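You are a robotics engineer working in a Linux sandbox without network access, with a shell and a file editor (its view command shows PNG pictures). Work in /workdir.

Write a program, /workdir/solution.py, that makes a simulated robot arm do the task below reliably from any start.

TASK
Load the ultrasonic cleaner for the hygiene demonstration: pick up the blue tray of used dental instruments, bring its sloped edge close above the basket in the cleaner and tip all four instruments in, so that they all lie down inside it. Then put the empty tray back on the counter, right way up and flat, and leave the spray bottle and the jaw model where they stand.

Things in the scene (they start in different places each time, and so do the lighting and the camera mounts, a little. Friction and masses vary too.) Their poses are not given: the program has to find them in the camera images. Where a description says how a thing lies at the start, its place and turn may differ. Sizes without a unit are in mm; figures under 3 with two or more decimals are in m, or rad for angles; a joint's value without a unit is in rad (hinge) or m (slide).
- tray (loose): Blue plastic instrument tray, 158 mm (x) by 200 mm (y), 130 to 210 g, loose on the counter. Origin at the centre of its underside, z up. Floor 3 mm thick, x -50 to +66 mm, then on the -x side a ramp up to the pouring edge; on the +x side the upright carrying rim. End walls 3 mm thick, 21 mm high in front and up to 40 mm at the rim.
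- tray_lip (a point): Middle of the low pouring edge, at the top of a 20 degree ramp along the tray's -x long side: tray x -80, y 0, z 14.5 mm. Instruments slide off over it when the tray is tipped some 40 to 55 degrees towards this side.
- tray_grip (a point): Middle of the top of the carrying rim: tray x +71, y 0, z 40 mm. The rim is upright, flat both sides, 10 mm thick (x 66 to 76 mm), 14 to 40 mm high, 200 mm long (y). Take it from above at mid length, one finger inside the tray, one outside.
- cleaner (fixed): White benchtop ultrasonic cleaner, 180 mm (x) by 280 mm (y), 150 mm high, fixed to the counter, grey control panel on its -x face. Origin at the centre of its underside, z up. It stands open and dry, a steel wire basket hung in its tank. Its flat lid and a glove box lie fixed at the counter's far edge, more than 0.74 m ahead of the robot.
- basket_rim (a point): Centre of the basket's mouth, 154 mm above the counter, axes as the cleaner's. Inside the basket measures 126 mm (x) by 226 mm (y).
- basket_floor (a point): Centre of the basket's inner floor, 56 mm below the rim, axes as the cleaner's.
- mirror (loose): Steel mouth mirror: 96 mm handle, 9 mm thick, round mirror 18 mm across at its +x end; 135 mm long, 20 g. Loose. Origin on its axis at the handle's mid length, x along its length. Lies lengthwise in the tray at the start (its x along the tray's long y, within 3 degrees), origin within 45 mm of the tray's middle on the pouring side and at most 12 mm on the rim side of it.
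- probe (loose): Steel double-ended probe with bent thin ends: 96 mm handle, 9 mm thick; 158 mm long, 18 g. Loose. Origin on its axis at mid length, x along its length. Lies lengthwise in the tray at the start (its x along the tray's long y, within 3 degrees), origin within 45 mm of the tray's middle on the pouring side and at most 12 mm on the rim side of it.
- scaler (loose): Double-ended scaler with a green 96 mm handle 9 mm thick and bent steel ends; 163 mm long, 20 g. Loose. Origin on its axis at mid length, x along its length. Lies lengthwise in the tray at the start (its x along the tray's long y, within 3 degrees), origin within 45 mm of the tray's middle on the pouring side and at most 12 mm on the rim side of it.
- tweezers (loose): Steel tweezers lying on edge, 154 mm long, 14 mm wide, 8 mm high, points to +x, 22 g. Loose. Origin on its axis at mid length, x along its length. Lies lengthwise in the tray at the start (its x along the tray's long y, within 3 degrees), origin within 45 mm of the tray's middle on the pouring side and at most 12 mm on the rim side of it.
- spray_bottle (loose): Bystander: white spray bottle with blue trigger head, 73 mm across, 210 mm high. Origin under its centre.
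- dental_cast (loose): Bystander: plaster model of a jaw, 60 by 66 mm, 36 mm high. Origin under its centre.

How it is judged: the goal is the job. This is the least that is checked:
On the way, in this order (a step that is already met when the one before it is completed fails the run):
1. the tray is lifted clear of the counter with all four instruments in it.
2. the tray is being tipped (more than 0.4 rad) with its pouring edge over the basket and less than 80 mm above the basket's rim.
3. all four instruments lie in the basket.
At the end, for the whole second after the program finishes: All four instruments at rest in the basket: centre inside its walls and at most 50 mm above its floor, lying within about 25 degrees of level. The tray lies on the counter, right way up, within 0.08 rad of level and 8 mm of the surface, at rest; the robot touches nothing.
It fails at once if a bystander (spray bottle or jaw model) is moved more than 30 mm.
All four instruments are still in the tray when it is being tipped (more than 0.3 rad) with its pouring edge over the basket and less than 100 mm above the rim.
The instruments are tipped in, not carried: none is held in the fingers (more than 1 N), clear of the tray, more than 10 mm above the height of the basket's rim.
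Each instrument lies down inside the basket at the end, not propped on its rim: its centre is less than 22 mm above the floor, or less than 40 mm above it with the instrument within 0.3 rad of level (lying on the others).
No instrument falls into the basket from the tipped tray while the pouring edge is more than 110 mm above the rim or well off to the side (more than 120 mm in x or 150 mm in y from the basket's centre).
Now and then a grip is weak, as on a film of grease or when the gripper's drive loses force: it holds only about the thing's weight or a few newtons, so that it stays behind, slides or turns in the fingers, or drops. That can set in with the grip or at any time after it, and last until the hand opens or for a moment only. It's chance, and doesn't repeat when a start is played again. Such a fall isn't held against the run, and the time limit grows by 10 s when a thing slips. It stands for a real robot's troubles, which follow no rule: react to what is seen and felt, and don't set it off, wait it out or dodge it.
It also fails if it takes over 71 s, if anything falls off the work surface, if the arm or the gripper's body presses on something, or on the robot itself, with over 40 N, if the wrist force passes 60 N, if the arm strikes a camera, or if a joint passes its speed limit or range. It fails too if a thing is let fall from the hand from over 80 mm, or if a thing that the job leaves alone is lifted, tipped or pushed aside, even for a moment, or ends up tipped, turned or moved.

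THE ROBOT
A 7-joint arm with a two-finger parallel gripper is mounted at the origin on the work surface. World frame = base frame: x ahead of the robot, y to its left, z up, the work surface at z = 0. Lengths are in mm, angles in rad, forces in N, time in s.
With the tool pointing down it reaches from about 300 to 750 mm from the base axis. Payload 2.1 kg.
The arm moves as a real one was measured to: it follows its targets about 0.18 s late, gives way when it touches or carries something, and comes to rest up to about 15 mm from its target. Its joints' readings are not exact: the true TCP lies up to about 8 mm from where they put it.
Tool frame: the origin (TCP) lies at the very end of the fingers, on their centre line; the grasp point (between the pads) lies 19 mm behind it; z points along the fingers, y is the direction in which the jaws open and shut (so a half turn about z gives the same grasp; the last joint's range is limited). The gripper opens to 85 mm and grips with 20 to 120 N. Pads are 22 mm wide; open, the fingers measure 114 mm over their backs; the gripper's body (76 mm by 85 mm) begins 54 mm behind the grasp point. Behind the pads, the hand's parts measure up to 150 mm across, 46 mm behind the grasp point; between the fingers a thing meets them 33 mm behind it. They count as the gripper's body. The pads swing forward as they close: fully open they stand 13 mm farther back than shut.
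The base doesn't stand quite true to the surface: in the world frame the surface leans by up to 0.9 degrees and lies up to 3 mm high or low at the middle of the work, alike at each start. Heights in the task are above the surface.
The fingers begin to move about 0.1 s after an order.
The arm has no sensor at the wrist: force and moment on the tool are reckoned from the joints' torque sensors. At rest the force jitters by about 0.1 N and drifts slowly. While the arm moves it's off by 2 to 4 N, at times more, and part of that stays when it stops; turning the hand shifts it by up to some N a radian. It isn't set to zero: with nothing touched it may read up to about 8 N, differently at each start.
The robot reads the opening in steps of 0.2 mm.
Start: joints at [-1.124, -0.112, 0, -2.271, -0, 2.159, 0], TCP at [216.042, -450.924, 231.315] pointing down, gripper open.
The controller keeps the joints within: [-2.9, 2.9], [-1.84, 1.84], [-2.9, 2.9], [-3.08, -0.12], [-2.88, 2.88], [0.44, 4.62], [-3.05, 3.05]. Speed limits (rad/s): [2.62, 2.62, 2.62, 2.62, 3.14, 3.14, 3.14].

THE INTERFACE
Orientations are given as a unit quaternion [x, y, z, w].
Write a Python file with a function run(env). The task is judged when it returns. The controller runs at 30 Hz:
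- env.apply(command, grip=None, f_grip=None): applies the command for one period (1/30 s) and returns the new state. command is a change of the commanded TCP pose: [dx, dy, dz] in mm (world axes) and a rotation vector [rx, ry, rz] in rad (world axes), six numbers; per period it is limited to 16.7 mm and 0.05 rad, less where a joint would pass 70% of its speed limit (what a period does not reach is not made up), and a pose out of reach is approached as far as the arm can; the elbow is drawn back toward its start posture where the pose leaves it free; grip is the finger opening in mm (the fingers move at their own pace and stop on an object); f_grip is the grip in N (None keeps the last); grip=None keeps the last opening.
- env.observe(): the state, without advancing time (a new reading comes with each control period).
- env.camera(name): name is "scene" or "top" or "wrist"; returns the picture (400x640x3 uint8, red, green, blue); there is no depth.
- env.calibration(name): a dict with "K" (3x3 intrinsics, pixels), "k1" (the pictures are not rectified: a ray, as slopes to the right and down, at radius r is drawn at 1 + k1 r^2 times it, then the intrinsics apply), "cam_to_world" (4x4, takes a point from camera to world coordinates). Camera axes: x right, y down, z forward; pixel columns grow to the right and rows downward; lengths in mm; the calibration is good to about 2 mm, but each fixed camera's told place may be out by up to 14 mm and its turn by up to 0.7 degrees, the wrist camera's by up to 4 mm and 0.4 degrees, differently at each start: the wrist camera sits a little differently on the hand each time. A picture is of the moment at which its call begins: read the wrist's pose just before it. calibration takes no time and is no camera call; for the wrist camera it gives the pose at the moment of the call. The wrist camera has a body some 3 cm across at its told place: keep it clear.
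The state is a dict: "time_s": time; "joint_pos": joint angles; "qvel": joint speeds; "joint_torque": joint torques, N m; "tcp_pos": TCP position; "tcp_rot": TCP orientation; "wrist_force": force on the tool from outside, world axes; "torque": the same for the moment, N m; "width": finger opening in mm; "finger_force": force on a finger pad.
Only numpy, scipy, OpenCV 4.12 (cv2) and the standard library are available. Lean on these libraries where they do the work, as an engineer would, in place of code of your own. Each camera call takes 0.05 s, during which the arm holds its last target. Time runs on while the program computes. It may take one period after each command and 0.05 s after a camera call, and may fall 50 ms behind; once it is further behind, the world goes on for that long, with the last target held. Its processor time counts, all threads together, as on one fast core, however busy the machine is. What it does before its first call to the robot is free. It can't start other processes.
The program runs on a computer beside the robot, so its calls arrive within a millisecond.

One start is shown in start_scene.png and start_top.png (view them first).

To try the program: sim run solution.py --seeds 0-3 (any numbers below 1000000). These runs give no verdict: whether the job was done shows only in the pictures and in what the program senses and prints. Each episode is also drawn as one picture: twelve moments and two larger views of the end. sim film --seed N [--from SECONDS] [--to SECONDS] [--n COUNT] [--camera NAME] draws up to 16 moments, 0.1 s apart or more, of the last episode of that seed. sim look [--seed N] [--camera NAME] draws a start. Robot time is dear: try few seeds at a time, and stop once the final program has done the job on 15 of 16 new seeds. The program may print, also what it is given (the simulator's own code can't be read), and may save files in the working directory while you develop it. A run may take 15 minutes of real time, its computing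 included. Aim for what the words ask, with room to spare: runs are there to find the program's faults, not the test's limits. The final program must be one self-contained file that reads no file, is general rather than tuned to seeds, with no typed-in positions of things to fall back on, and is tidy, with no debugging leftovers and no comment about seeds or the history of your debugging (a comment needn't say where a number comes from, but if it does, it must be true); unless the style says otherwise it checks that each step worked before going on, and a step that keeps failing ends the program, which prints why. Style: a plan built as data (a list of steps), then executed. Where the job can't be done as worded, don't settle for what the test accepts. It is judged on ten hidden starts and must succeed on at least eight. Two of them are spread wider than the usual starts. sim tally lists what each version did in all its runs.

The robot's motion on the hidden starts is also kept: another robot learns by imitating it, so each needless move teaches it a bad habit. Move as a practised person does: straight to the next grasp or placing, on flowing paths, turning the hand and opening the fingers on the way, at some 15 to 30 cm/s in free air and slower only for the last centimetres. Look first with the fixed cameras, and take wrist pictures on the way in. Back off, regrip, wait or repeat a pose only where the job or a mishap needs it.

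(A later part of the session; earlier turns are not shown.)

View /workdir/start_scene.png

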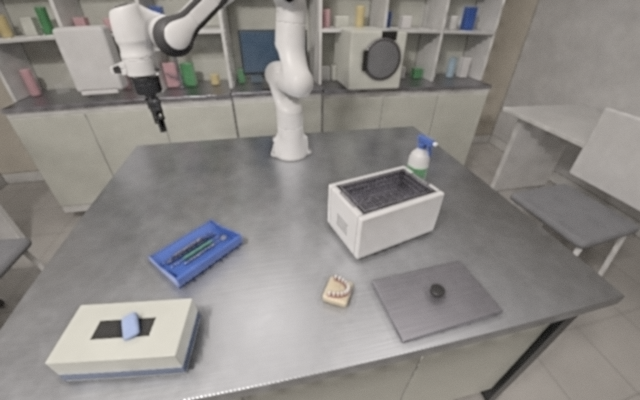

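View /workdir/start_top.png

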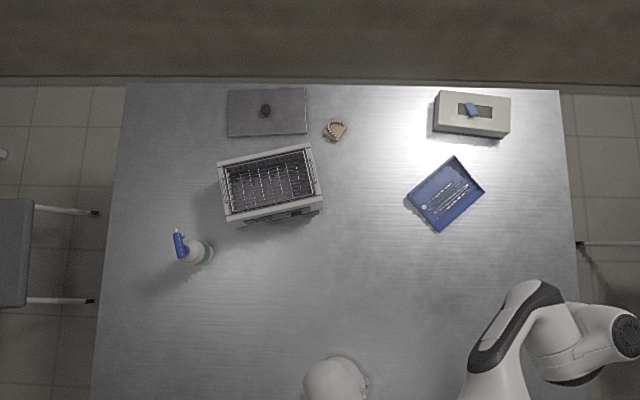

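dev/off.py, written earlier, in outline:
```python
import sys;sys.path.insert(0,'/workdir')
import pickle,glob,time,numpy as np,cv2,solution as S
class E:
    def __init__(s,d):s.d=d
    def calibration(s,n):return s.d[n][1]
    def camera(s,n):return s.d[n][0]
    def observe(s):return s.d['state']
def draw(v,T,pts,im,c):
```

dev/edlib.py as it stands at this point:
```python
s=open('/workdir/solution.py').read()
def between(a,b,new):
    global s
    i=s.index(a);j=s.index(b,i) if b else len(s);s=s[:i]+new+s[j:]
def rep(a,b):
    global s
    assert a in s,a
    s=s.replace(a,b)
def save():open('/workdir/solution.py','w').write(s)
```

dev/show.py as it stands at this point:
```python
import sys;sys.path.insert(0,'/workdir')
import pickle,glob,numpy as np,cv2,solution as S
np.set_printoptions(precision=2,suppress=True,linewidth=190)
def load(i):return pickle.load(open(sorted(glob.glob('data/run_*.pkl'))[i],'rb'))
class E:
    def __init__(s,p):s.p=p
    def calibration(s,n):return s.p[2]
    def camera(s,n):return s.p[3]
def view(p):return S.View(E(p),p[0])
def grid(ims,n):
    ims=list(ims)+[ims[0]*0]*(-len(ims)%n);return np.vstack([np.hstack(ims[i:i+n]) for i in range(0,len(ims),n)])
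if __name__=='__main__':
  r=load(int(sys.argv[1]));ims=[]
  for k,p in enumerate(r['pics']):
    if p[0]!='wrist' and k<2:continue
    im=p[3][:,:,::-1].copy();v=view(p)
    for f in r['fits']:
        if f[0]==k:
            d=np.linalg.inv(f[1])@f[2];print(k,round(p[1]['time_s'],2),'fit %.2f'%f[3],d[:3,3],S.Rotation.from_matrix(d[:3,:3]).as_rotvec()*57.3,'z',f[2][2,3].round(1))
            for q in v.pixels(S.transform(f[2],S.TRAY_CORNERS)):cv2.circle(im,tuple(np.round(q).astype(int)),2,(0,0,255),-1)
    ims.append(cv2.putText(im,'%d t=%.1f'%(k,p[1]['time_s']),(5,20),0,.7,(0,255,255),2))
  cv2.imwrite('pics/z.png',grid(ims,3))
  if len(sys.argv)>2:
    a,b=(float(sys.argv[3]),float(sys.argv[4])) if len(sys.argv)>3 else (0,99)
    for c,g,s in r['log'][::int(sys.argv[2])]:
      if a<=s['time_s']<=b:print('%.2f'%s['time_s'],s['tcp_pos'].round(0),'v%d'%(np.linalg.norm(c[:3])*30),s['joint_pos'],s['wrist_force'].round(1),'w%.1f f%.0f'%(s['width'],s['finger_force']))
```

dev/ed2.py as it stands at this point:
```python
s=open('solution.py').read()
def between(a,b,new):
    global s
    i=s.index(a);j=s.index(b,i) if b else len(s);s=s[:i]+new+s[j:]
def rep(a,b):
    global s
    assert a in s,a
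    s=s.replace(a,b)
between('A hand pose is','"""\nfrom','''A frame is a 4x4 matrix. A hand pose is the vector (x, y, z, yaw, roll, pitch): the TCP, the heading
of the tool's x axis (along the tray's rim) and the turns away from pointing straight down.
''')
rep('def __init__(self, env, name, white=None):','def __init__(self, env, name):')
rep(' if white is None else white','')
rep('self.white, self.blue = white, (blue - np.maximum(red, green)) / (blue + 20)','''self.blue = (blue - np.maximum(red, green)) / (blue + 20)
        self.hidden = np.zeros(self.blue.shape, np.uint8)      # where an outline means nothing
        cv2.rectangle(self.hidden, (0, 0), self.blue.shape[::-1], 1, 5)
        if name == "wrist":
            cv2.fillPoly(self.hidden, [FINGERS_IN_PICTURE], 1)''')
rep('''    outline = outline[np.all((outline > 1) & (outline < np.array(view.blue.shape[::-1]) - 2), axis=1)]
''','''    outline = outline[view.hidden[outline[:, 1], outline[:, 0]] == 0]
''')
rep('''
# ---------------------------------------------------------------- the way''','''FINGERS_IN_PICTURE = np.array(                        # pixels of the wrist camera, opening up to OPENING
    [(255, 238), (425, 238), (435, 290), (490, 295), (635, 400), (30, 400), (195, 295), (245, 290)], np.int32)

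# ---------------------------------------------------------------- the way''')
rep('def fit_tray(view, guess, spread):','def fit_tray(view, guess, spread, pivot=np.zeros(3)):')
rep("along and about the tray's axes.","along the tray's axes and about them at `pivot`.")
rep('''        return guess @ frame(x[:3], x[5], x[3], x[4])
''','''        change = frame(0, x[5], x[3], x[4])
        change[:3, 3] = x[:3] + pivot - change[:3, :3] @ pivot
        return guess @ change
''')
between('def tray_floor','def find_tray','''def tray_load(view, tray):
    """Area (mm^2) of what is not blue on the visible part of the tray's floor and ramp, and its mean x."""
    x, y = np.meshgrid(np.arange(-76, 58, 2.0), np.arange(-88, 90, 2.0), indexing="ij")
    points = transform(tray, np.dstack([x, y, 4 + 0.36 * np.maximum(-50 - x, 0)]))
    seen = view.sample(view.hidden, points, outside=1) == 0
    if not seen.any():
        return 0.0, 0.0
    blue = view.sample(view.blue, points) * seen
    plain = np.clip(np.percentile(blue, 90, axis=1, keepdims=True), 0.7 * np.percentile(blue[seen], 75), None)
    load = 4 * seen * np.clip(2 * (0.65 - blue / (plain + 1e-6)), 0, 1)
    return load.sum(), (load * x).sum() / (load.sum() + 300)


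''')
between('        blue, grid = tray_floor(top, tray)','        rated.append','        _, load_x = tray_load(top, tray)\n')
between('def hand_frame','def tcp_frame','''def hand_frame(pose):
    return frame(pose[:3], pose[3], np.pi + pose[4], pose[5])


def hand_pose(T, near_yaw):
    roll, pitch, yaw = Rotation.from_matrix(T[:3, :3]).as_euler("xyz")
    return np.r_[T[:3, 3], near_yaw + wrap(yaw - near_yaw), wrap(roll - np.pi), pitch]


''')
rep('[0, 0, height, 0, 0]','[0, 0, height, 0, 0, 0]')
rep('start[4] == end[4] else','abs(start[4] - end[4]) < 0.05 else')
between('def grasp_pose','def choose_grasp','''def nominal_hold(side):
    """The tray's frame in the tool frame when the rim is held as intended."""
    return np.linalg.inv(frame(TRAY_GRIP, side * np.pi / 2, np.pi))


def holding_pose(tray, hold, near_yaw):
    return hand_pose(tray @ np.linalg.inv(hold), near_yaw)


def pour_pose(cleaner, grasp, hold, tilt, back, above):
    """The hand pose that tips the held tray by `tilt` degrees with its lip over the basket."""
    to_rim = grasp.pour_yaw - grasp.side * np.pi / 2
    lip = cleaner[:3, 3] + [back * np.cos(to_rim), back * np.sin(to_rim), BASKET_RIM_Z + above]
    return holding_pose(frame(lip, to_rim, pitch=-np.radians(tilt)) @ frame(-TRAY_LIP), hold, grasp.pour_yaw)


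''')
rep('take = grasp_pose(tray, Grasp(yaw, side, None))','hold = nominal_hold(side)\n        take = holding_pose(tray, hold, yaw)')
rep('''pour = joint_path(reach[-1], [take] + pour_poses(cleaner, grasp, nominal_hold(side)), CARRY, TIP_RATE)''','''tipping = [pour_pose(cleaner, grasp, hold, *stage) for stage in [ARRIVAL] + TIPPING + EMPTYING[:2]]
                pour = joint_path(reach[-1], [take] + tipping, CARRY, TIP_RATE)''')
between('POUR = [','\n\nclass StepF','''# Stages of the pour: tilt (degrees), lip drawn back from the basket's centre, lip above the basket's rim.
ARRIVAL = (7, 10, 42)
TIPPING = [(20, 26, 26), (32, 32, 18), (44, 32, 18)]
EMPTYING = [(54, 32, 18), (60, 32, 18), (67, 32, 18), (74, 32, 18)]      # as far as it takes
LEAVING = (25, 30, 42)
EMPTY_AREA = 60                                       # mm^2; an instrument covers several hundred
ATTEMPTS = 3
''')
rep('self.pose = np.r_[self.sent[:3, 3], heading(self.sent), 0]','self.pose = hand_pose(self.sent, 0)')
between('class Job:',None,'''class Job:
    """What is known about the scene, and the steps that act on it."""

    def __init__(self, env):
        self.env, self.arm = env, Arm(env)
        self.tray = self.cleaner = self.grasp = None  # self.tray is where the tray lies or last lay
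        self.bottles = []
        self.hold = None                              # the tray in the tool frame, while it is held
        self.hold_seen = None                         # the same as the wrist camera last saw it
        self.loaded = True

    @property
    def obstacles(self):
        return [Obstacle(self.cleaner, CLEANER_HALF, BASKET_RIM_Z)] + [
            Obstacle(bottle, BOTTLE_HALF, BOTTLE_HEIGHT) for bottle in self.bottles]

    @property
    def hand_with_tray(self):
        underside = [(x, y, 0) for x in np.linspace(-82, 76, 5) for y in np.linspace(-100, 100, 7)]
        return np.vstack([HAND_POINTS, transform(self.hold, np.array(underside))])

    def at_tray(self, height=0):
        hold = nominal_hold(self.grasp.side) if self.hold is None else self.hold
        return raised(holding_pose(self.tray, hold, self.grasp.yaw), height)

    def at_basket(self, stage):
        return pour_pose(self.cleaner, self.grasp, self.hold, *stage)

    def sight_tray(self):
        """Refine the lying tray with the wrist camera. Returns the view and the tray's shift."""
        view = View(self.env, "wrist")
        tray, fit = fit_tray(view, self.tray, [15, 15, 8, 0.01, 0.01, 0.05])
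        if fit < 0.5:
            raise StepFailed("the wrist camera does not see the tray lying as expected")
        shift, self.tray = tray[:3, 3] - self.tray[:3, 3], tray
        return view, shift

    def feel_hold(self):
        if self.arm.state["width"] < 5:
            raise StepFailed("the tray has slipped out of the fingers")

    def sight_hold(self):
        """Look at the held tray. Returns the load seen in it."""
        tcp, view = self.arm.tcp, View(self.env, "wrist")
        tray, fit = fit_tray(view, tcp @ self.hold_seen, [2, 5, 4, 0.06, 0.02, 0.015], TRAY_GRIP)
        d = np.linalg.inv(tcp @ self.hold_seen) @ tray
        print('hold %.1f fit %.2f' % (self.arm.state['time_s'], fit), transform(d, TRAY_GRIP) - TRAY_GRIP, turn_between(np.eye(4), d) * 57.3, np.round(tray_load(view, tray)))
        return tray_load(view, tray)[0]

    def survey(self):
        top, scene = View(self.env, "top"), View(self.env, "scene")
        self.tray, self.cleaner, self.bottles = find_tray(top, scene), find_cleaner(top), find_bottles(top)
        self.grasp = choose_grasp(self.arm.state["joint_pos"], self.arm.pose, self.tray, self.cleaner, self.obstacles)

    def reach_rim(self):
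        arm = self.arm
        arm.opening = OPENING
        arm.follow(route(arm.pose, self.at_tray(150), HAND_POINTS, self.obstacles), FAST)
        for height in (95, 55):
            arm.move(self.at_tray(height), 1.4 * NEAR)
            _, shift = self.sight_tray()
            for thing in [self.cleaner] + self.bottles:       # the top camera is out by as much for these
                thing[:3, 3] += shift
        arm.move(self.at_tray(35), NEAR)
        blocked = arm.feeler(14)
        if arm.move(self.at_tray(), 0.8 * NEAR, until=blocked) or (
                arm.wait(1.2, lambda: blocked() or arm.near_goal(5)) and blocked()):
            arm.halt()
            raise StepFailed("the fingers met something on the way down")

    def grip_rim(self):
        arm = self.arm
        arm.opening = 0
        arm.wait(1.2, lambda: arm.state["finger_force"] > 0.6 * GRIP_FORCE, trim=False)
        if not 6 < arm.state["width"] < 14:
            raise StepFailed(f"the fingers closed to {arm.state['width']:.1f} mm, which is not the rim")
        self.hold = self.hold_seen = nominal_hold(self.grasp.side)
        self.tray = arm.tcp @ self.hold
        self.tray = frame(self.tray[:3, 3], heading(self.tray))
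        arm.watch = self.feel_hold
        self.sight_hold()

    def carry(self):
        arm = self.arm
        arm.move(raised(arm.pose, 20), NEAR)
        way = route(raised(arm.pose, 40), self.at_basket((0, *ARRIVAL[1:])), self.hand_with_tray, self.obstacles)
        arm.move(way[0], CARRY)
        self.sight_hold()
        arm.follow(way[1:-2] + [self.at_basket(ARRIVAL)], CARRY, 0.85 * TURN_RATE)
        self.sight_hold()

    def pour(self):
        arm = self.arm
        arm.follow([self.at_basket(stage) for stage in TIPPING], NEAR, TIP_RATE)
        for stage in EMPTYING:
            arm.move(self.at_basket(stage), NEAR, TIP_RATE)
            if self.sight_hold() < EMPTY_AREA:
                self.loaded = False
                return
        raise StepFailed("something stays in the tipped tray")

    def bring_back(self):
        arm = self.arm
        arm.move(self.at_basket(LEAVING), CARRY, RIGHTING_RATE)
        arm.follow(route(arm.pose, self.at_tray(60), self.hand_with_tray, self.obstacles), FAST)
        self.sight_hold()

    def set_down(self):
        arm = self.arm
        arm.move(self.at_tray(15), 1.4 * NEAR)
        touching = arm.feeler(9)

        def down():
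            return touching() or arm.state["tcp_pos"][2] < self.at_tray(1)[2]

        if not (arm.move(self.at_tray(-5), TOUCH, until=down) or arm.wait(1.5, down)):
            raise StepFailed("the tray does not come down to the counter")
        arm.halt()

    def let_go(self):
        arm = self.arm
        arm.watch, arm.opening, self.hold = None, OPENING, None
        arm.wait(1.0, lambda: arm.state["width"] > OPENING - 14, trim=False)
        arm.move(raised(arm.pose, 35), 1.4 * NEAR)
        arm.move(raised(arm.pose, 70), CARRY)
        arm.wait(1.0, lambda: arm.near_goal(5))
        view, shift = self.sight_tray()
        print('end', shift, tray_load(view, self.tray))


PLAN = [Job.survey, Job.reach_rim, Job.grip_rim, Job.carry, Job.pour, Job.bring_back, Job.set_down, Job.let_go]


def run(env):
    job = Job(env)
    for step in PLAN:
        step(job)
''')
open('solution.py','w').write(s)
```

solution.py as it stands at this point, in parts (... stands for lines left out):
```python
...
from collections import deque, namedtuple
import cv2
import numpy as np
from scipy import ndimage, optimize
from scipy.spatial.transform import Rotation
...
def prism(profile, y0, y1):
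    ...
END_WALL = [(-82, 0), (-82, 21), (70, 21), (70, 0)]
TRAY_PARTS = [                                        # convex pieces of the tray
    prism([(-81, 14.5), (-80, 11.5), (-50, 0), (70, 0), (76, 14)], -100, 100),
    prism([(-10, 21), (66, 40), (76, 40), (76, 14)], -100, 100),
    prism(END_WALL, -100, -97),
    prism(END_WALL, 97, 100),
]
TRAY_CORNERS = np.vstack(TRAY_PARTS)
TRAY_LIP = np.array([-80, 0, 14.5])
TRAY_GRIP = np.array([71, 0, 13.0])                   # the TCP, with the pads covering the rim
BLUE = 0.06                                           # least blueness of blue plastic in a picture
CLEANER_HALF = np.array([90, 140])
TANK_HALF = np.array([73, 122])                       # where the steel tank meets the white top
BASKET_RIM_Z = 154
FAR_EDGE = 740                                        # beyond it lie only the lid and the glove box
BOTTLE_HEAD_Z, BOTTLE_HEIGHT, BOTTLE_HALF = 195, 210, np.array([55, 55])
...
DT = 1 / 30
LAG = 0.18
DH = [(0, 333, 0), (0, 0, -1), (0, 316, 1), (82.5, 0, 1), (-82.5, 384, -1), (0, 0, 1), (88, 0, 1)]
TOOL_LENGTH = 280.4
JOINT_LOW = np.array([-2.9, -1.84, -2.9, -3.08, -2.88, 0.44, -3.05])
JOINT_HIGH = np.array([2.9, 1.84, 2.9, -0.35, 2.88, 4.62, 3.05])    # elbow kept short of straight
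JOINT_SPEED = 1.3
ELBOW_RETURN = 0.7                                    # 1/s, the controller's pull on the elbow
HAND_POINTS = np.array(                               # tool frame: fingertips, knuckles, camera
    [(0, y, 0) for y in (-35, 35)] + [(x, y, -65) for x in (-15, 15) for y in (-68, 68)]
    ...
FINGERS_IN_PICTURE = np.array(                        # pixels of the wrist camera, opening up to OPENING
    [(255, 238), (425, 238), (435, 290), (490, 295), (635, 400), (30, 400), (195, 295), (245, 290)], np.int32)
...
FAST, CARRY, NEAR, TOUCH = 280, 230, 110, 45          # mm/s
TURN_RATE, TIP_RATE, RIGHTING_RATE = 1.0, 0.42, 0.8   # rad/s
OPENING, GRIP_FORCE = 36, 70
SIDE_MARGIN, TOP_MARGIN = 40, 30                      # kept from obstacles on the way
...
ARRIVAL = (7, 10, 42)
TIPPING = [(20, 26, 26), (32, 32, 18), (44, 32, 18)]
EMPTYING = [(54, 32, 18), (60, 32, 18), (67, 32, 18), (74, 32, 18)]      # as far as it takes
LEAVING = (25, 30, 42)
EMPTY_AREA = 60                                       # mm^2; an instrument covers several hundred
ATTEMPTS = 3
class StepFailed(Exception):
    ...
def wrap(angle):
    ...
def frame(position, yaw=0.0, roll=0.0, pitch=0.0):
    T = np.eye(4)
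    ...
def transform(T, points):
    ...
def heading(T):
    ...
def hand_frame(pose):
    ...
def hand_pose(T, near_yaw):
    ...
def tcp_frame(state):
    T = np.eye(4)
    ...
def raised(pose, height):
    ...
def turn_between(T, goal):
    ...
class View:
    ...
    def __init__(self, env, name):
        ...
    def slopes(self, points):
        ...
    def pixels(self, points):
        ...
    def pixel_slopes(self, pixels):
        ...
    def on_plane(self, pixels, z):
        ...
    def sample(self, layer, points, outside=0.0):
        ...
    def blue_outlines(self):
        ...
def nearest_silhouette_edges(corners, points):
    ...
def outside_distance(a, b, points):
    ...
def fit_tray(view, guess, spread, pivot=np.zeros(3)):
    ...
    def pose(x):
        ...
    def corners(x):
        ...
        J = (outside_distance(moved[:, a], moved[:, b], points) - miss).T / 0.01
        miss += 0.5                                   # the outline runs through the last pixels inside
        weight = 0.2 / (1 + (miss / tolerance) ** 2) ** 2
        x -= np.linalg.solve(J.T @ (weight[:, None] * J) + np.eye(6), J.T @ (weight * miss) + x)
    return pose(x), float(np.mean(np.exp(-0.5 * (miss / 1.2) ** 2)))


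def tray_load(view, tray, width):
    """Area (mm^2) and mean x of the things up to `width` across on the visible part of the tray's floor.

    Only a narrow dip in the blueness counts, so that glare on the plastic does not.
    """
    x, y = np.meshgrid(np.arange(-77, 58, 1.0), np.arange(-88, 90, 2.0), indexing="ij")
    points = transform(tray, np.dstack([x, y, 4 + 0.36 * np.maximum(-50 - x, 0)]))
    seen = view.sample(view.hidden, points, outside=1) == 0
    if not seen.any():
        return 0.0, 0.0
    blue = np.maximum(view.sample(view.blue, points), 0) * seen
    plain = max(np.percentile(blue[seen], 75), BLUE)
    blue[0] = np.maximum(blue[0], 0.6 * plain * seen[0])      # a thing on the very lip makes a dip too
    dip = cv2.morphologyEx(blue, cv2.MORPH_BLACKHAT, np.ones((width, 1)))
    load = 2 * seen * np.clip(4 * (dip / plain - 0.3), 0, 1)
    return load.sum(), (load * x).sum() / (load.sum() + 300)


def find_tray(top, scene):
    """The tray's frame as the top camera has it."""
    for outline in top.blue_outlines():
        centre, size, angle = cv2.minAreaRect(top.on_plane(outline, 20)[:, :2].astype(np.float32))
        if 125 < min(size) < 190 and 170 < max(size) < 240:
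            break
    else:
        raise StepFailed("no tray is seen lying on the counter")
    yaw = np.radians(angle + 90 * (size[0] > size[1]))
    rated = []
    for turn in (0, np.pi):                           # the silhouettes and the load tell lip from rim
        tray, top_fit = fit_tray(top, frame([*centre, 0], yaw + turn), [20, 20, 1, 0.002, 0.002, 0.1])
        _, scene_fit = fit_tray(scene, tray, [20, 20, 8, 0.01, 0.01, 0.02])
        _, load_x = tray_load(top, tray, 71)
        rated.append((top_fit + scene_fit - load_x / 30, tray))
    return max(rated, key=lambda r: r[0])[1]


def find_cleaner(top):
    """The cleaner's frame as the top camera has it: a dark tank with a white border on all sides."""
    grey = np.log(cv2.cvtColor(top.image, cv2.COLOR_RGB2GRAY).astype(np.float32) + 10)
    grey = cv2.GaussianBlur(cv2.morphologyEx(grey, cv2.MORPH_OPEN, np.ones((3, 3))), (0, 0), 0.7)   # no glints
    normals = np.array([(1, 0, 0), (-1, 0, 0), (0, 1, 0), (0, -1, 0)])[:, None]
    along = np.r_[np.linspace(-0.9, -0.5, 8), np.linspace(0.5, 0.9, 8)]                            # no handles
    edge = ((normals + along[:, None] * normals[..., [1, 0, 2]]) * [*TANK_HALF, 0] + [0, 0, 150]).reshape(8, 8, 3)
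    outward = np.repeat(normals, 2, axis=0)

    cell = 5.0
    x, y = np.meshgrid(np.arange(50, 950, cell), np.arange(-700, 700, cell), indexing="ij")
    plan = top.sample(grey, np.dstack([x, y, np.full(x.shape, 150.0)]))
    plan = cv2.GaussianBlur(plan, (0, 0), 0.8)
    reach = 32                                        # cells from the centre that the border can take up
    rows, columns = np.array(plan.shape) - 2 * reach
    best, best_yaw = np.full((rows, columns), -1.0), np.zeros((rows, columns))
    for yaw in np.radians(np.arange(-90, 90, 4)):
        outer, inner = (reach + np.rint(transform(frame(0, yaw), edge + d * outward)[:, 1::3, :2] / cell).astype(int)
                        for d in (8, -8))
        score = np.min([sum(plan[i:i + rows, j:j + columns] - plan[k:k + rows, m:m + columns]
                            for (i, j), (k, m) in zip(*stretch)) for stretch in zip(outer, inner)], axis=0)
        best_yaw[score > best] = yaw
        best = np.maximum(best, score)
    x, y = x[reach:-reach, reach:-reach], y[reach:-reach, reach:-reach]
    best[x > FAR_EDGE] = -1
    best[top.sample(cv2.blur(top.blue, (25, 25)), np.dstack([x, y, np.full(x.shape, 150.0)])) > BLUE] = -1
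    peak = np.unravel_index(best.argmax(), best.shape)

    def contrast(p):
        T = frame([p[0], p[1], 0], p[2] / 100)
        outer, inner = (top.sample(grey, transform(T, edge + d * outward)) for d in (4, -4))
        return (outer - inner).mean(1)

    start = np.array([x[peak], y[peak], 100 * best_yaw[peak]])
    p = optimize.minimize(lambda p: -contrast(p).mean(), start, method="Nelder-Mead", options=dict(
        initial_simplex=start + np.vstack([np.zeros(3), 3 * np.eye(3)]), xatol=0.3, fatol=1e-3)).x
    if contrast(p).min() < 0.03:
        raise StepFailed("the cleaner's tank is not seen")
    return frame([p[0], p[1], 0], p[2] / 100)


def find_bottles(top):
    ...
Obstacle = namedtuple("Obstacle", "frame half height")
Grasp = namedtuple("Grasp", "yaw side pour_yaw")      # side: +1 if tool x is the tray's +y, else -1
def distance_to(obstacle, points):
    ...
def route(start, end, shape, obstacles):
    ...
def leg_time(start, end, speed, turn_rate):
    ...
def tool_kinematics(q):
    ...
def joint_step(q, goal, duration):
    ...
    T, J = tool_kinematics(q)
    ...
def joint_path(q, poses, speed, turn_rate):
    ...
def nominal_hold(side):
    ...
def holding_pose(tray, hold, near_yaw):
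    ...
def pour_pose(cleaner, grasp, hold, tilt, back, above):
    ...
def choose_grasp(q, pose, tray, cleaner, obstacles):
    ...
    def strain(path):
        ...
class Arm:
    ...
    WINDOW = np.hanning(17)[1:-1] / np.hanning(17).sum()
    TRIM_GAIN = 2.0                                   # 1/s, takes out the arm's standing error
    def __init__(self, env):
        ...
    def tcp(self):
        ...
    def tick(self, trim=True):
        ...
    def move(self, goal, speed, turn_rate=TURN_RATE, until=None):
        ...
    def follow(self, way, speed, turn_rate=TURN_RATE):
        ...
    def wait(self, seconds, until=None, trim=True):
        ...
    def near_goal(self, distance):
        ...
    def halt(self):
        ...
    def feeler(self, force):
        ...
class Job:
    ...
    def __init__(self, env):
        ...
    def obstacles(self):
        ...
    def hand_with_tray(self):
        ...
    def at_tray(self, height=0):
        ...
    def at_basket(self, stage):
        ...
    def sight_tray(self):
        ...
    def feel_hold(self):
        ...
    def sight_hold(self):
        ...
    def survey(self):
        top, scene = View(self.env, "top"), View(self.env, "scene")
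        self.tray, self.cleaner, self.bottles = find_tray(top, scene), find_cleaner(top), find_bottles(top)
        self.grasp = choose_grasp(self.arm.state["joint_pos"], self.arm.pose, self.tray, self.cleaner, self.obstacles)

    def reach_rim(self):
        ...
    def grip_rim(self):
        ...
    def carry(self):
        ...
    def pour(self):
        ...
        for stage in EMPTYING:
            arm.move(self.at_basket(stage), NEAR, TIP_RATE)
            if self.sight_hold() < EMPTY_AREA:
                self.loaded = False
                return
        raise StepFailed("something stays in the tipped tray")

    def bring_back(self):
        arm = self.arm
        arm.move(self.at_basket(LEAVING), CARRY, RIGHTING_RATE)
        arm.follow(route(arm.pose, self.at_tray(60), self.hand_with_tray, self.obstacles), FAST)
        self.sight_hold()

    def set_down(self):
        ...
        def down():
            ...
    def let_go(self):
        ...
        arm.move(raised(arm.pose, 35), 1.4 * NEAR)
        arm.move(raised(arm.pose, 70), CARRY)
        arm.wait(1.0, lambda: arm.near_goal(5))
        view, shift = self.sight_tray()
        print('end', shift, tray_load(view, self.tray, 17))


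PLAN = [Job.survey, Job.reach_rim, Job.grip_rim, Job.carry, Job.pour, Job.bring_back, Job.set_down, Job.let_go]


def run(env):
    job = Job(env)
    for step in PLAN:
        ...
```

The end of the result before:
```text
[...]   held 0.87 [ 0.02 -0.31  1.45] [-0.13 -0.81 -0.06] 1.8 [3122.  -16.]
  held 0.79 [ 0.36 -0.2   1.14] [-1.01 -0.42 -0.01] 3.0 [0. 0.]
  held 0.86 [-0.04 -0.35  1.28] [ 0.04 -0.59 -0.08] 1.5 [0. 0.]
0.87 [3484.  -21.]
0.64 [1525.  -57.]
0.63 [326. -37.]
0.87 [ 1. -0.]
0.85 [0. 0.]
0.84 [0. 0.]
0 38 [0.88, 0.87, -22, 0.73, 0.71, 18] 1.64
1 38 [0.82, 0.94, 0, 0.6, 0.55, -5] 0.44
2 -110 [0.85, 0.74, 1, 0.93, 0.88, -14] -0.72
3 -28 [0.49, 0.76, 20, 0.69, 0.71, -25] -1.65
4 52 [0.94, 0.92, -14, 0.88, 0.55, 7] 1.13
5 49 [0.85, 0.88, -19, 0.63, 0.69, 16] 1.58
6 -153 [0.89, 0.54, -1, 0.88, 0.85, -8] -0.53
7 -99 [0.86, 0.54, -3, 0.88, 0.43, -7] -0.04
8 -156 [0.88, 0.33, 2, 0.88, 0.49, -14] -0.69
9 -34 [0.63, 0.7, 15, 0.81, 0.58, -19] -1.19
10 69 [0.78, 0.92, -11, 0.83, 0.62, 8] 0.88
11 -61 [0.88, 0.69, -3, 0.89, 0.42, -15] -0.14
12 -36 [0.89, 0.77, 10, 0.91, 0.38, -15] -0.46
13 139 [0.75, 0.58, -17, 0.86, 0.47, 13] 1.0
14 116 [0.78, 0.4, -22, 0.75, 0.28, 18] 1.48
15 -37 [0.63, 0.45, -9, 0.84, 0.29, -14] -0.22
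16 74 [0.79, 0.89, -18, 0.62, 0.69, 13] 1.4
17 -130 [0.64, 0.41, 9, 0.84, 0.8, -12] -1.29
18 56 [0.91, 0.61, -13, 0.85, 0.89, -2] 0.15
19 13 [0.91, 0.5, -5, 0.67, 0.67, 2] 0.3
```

```bash
cd /workdir; cat > dev/p9.py <<'E'
import sys;sys.path.insert(0,'dev')
from off import *
truth=[38,38,-110,-28,52,49,-153,-100,-156,-34,69,120,-36,139,117,-37,74,-130,-123,13];ims=[]
def side(view,tray):
    x,y=np.meshgrid(np.arange(-57,52,2.),np.arange(-44,45,2.),indexing='ij')
    P=S.transform(tray,np.dstack([x,y,x*0+7]));g=view.sample(cv2.cvtColor(view.image,cv2.COLOR_RGB2GRAY).astype(np.float32),P)
    r=view.sample(cv2.GaussianBlur(view.image[...,0].astype(np.float32),(0,0),.5),P);b=view.sample(view.blue,P)
    e=np.abs(np.diff(np.log(r+10),2,axis=0)).mean(1);bb=b.mean(1)
    dip=(cv2.morphologyEx(bb[:,None],cv2.MORPH_BLACKHAT,np.ones((9,1)))[:,0]/np.percentile(bb,90))
    n=15
    return (e[:n].sum()-e[-n:].sum())/(e[:n].sum()+e[-n:].sum()),(bb[-n:].mean()-bb[:n].mean())/bb.max(),g
for k,d in enumerate(D):
    top=S.View(E(d),'top');T=S.find_tray(top,S.View(E(d),'scene'))
    if abs(S.wrap(S.heading(T)-np.radians(truth[k])))>1:T=T@S.frame([-6,0,0],np.pi)
    T=S.fit_tray(top,T,[20,20,1,.002,.002,.1])[0];F=S.fit_tray(top,T@S.frame([-6,0,0],np.pi),[20,20,1,.002,.002,.1])[0]
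    a=side(top,T);b=side(top,F);print(k,np.array(a[:2]),np.array(b[:2]))
    x,y=np.meshgrid(np.arange(-90,90,.6),np.arange(-110,110,.6),indexing='ij');im=top.sample(top.image[:,:,::-1].copy(),S.transform(T,np.dstack([x,y,x*0+7])))
    ims.append(cv2.convertScaleAbs(im,alpha=1.6))
cv2.imwrite('pics/z.png',np.vstack([np.hstack(ims[i:i+5]) for i in range(0,20,5)]))
E
python3 dev/p9.py
```

View /workdir/pics/z.png

```text
0 [0.68 0.37] [-0.69 -0.45]
1 [0.74 0.2 ] [-0.75 -0.21]
2 [0.84 0.41] [-0.87 -0.52]
3 [0.69 0.47] [-0.67 -0.47]
4 [0.71 0.2 ] [-0.76 -0.3 ]
5 [0.7  0.39] [-0.71 -0.43]
6 [0.65 0.28] [-0.73 -0.35]
7 [0.74 0.33] [-0.8  -0.39]
8 [0.73 0.4 ] [-0.77 -0.46]
9 [0.71 0.42] [-0.75 -0.49]
10 [0.81 0.25] [-0.85 -0.31]
11 [0.62 0.27] [-0.69 -0.36]
12 [0.58 0.27] [-0.63 -0.34]
13 [0.68 0.32] [-0.79 -0.36]
14 [0.71 0.41] [-0.78 -0.5 ]
15 [0.22 0.05] [-0.25 -0.06]
16 [0.79 0.46] [-0.81 -0.5 ]
17 [0.61 0.27] [-0.66 -0.31]
18 [0.65 0.24] [-0.71 -0.32]
19 [0.59 0.23] [-0.65 -0.29]
```

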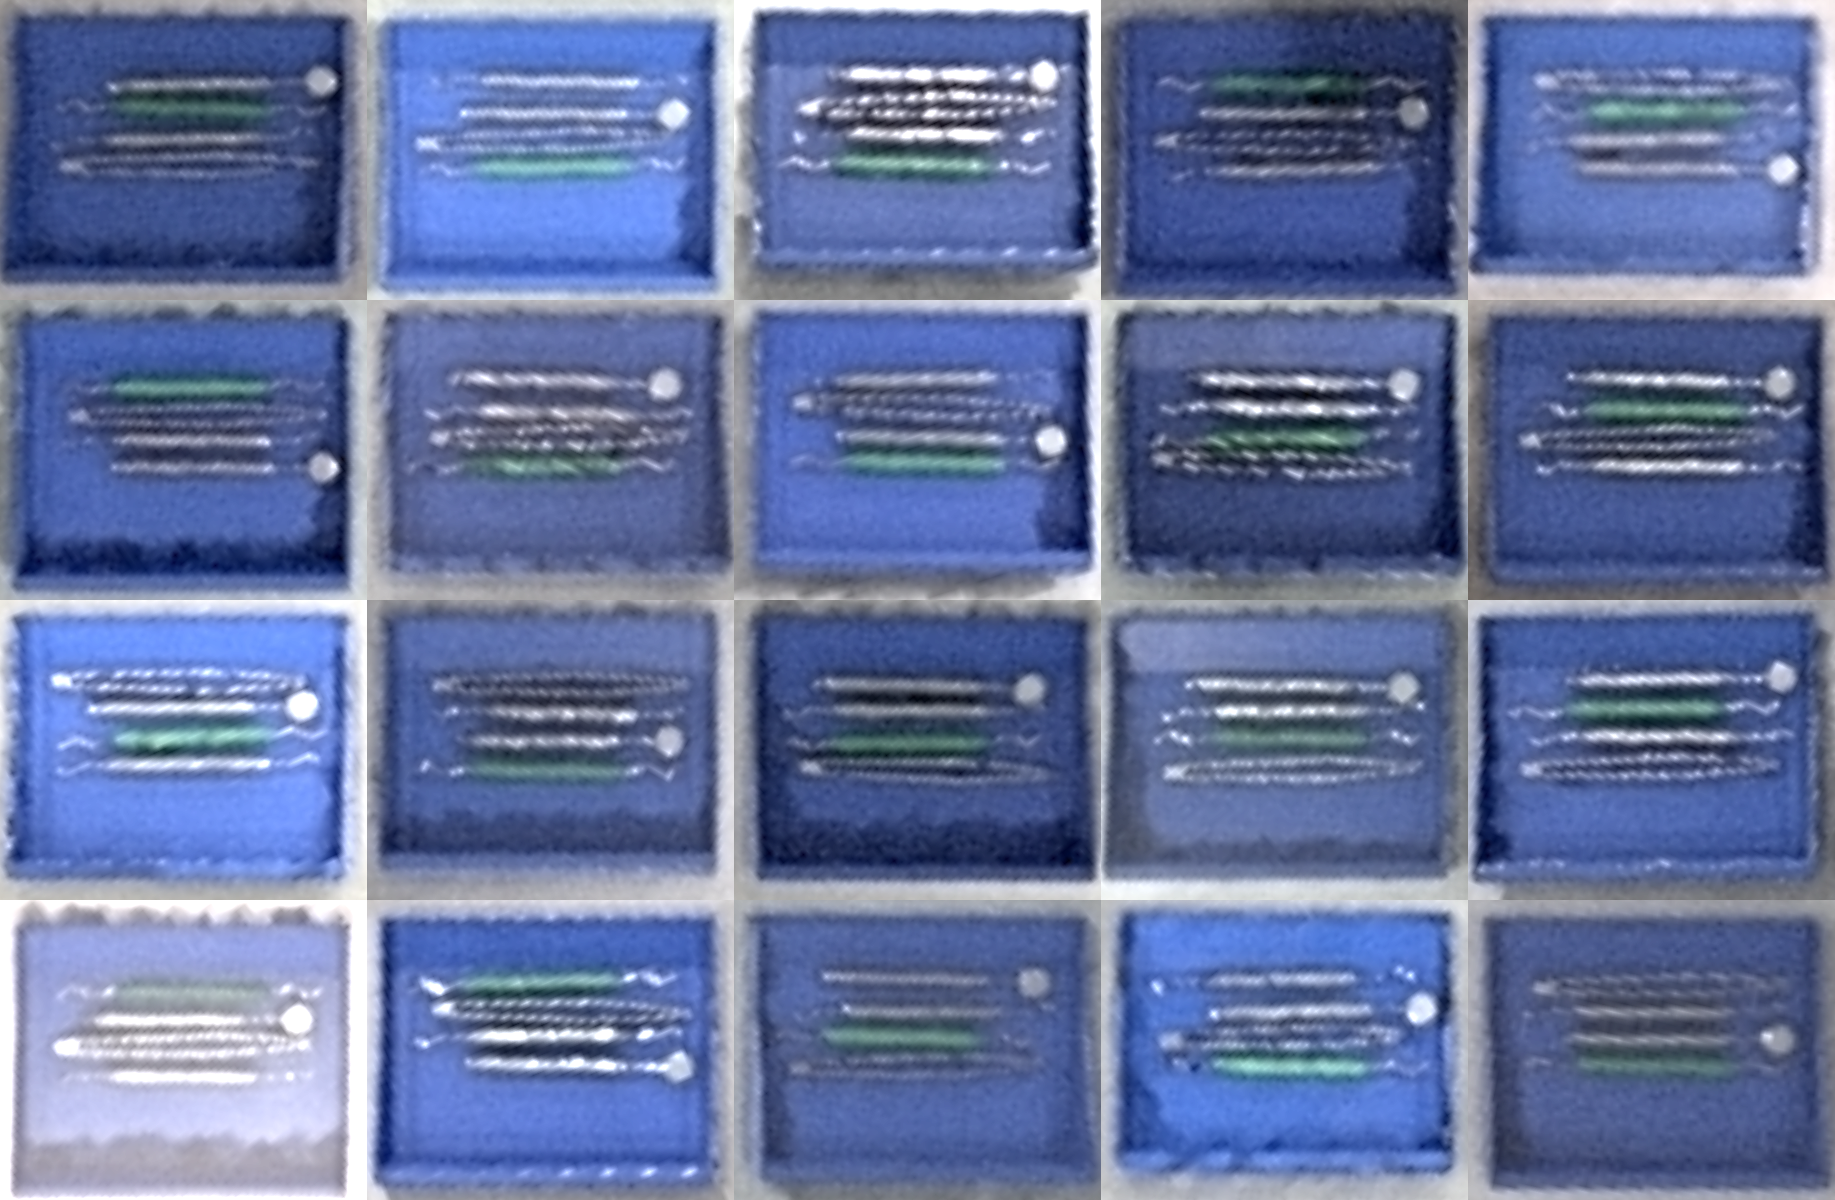

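```bash
cd /workdir; cat > dev/ed4.py <<'E'
from edlib import *
between('def find_tray','def find_cleaner','''def lip_side_evidence(top, tray):
    """Positive if the frame is the right way round: instruments lie beside the ramp, none beside the rim."""
    x, y = np.meshgrid(np.r_[-57:-27:2.0, 23:53:2.0], np.arange(-44, 45, 2.0), indexing="ij")
    points = transform(tray, np.dstack([x, y, np.full(x.shape, 7.0)]))
    red = np.log(top.sample(cv2.GaussianBlur(top.image[..., 0].astype(np.float32), (0, 0), 0.5), points) + 10)
    lip, rim = (np.abs(np.diff(band, 2, axis=0)).mean() for band in np.split(red, 2))
    return (lip - rim) / (lip + rim)


def find_tray(top):
    """The loaded tray's frame as the top camera has it."""
    for outline in top.blue_outlines():
        centre, size, angle = cv2.minAreaRect(top.on_plane(outline, 20)[:, :2].astype(np.float32))
        if 100 < min(size) < 190 and 160 < max(size) < 240:
            yaw = np.radians(angle + 90 * (size[0] > size[1]))
            both_ways = [fit_tray(top, frame([*centre, 0], yaw + turn), [20, 20, 1, 0.002, 0.002, 0.1])[0]
                         for turn in (0, np.pi)]
            return max(both_ways, key=lambda tray: lip_side_evidence(top, tray))
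    raise StepFailed("no tray is seen lying on the counter")


''')
rep('find_tray(top, scene)','find_tray(top)')
rep('def tray_load(view, tray, width):','def tray_load(view, tray):')
rep('Area (mm^2) and mean x of the things up to `width` across on','Area (mm^2) and mean x of the instruments on')
rep('np.ones((width, 1))','np.ones((17, 1))');rep(', 17)',')')
save()
E
cd dev; python3 ed4.py; cd ..; cat > dev/drop.py <<'E'
import sys,time,pickle,numpy as np,traceback,os
sys.path.insert(0,'/workdir');sys.path.insert(0,'/workdir/dev');sys.dont_write_bytecode=True
import solution as S,h
def run(env):
    w=h.W(env);j=S.Job(w);a=j.arm;start=a.pose.copy();j.survey();j.reach_rim();j.grip_rim()
    tx=j.tray[:2,3];key=int(abs(tx[1]))
    mode={'1':'high','2':'arrive','3':'pour','7':'back','10':'mid','15':'pour0'}[open('/workdir/dev/mode').read().strip()]
    ph=[None]
    def cond():
        z=a.state['tcp_pos'][2];tilt=np.degrees(np.arccos(-a.tcp[2,2]))
        return dict(mid=z>120,high=z>195,arrive=tilt>8,pour0=tilt>30,pour=tilt>50,back=ph[0]=='bring_back' and tilt<20)[mode]
    def watch():
        if cond():a.opening=16
        if a.opening==16:
            watch.n+=1
            if watch.n>12:raise S.StepFailed('x')
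    watch.n=0;a.watch=watch;S.print=lambda *a:None
    try:
        for n in('carry','pour','bring_back'):ph[0]=n;getattr(j,n)()
    except S.StepFailed:pass
    a.watch=None;a.halt();a.opening=36;a.wait(.5);w.camera('wrist');p=a.pose.copy();p[2]=380;p[4:]=0;a.move(S.raised(a.pose,60),200);a.move(p,250);a.wait(.6);w.camera('wrist')
    start[2]=330;a.move(start,300);a.wait(.6);w.camera('top');w.camera('scene')
    pickle.dump(dict(log=w.log,pics=w.pics,fits=[],job={k:(tuple(v) if isinstance(v,tuple) else v) for k,v in vars(j).items() if k not in('env','arm')}),open('/workdir/data/drop_%s.pkl'%mode,'wb'))
E
for s in 1 2 3 7 10 15; do echo $s > dev/mode; sim run dev/drop.py --seeds $s | grep -v hold; done
cat > dev/p10.py <<'E'
import sys;sys.path.insert(0,'dev')
from show import *
ims=[]
for m in('mid','high','arrive','pour0','pour','back'):
    r=pickle.load(open('data/drop_%s.pkl'%m,'rb'));p=[x[3][:,:,::-1] for x in r['pics'][-3:]]
    ims+=[cv2.resize(p[0],(512,320)),cv2.resize(p[1][90:290,160:480],(512,320)),cv2.resize(p[2][130:330,160:480],(512,320))]
cv2.imwrite('pics/z.png',grid(ims,3))
E
python3 dev/p10.py
```

View /workdir/pics/z.png

```text
seed 1: ran (12.87 s)
  peaks (forces smoothed over 0.04 s; joint_speed as a share of its limit): {'wrist_N': 3.84, 'joint_speed': 0.31}
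  printed:
seed 1 drawn, picture: /workdir/pics/film_31_1.png
1 run
seed 2: ran (14.25 s)
  peaks (forces smoothed over 0.04 s; joint_speed as a share of its limit): {'wrist_N': 3.92, 'joint_speed': 0.55}
  printed:
seed 2 drawn, picture: /workdir/pics/film_32_2.png
1 run
seed 3: ran (15.32 s, 0.06 s of it while the program computed)
  peaks (forces smoothed over 0.04 s; joint_speed as a share of its limit): {'wrist_N': 6.81, 'joint_speed': 0.33}
  printed:
seed 3 drawn, picture: /workdir/pics/film_33_3.png
1 run
seed 7: ran (17.3 s)
  peaks (forces smoothed over 0.04 s; joint_speed as a share of its limit): {'wrist_N': 6.33, 'joint_speed': 0.45}
  printed:
seed 7 drawn, picture: /workdir/pics/film_34_7.png
1 run
seed 10: ran (11.36 s, 0.09 s of it while the program computed)
  peaks (forces smoothed over 0.04 s; joint_speed as a share of its limit): {'wrist_N': 3.86, 'joint_speed': 0.23}
  printed:
seed 10 drawn, picture: /workdir/pics/film_35_10.png
1 run
seed 15: ran (16.22 s)
  peaks (forces smoothed over 0.04 s; joint_speed as a share of its limit): {'wrist_N': 10.85, 'joint_speed': 0.5}
  printed:
seed 15 drawn, picture: /workdir/pics/film_36_15.png
1 run
```

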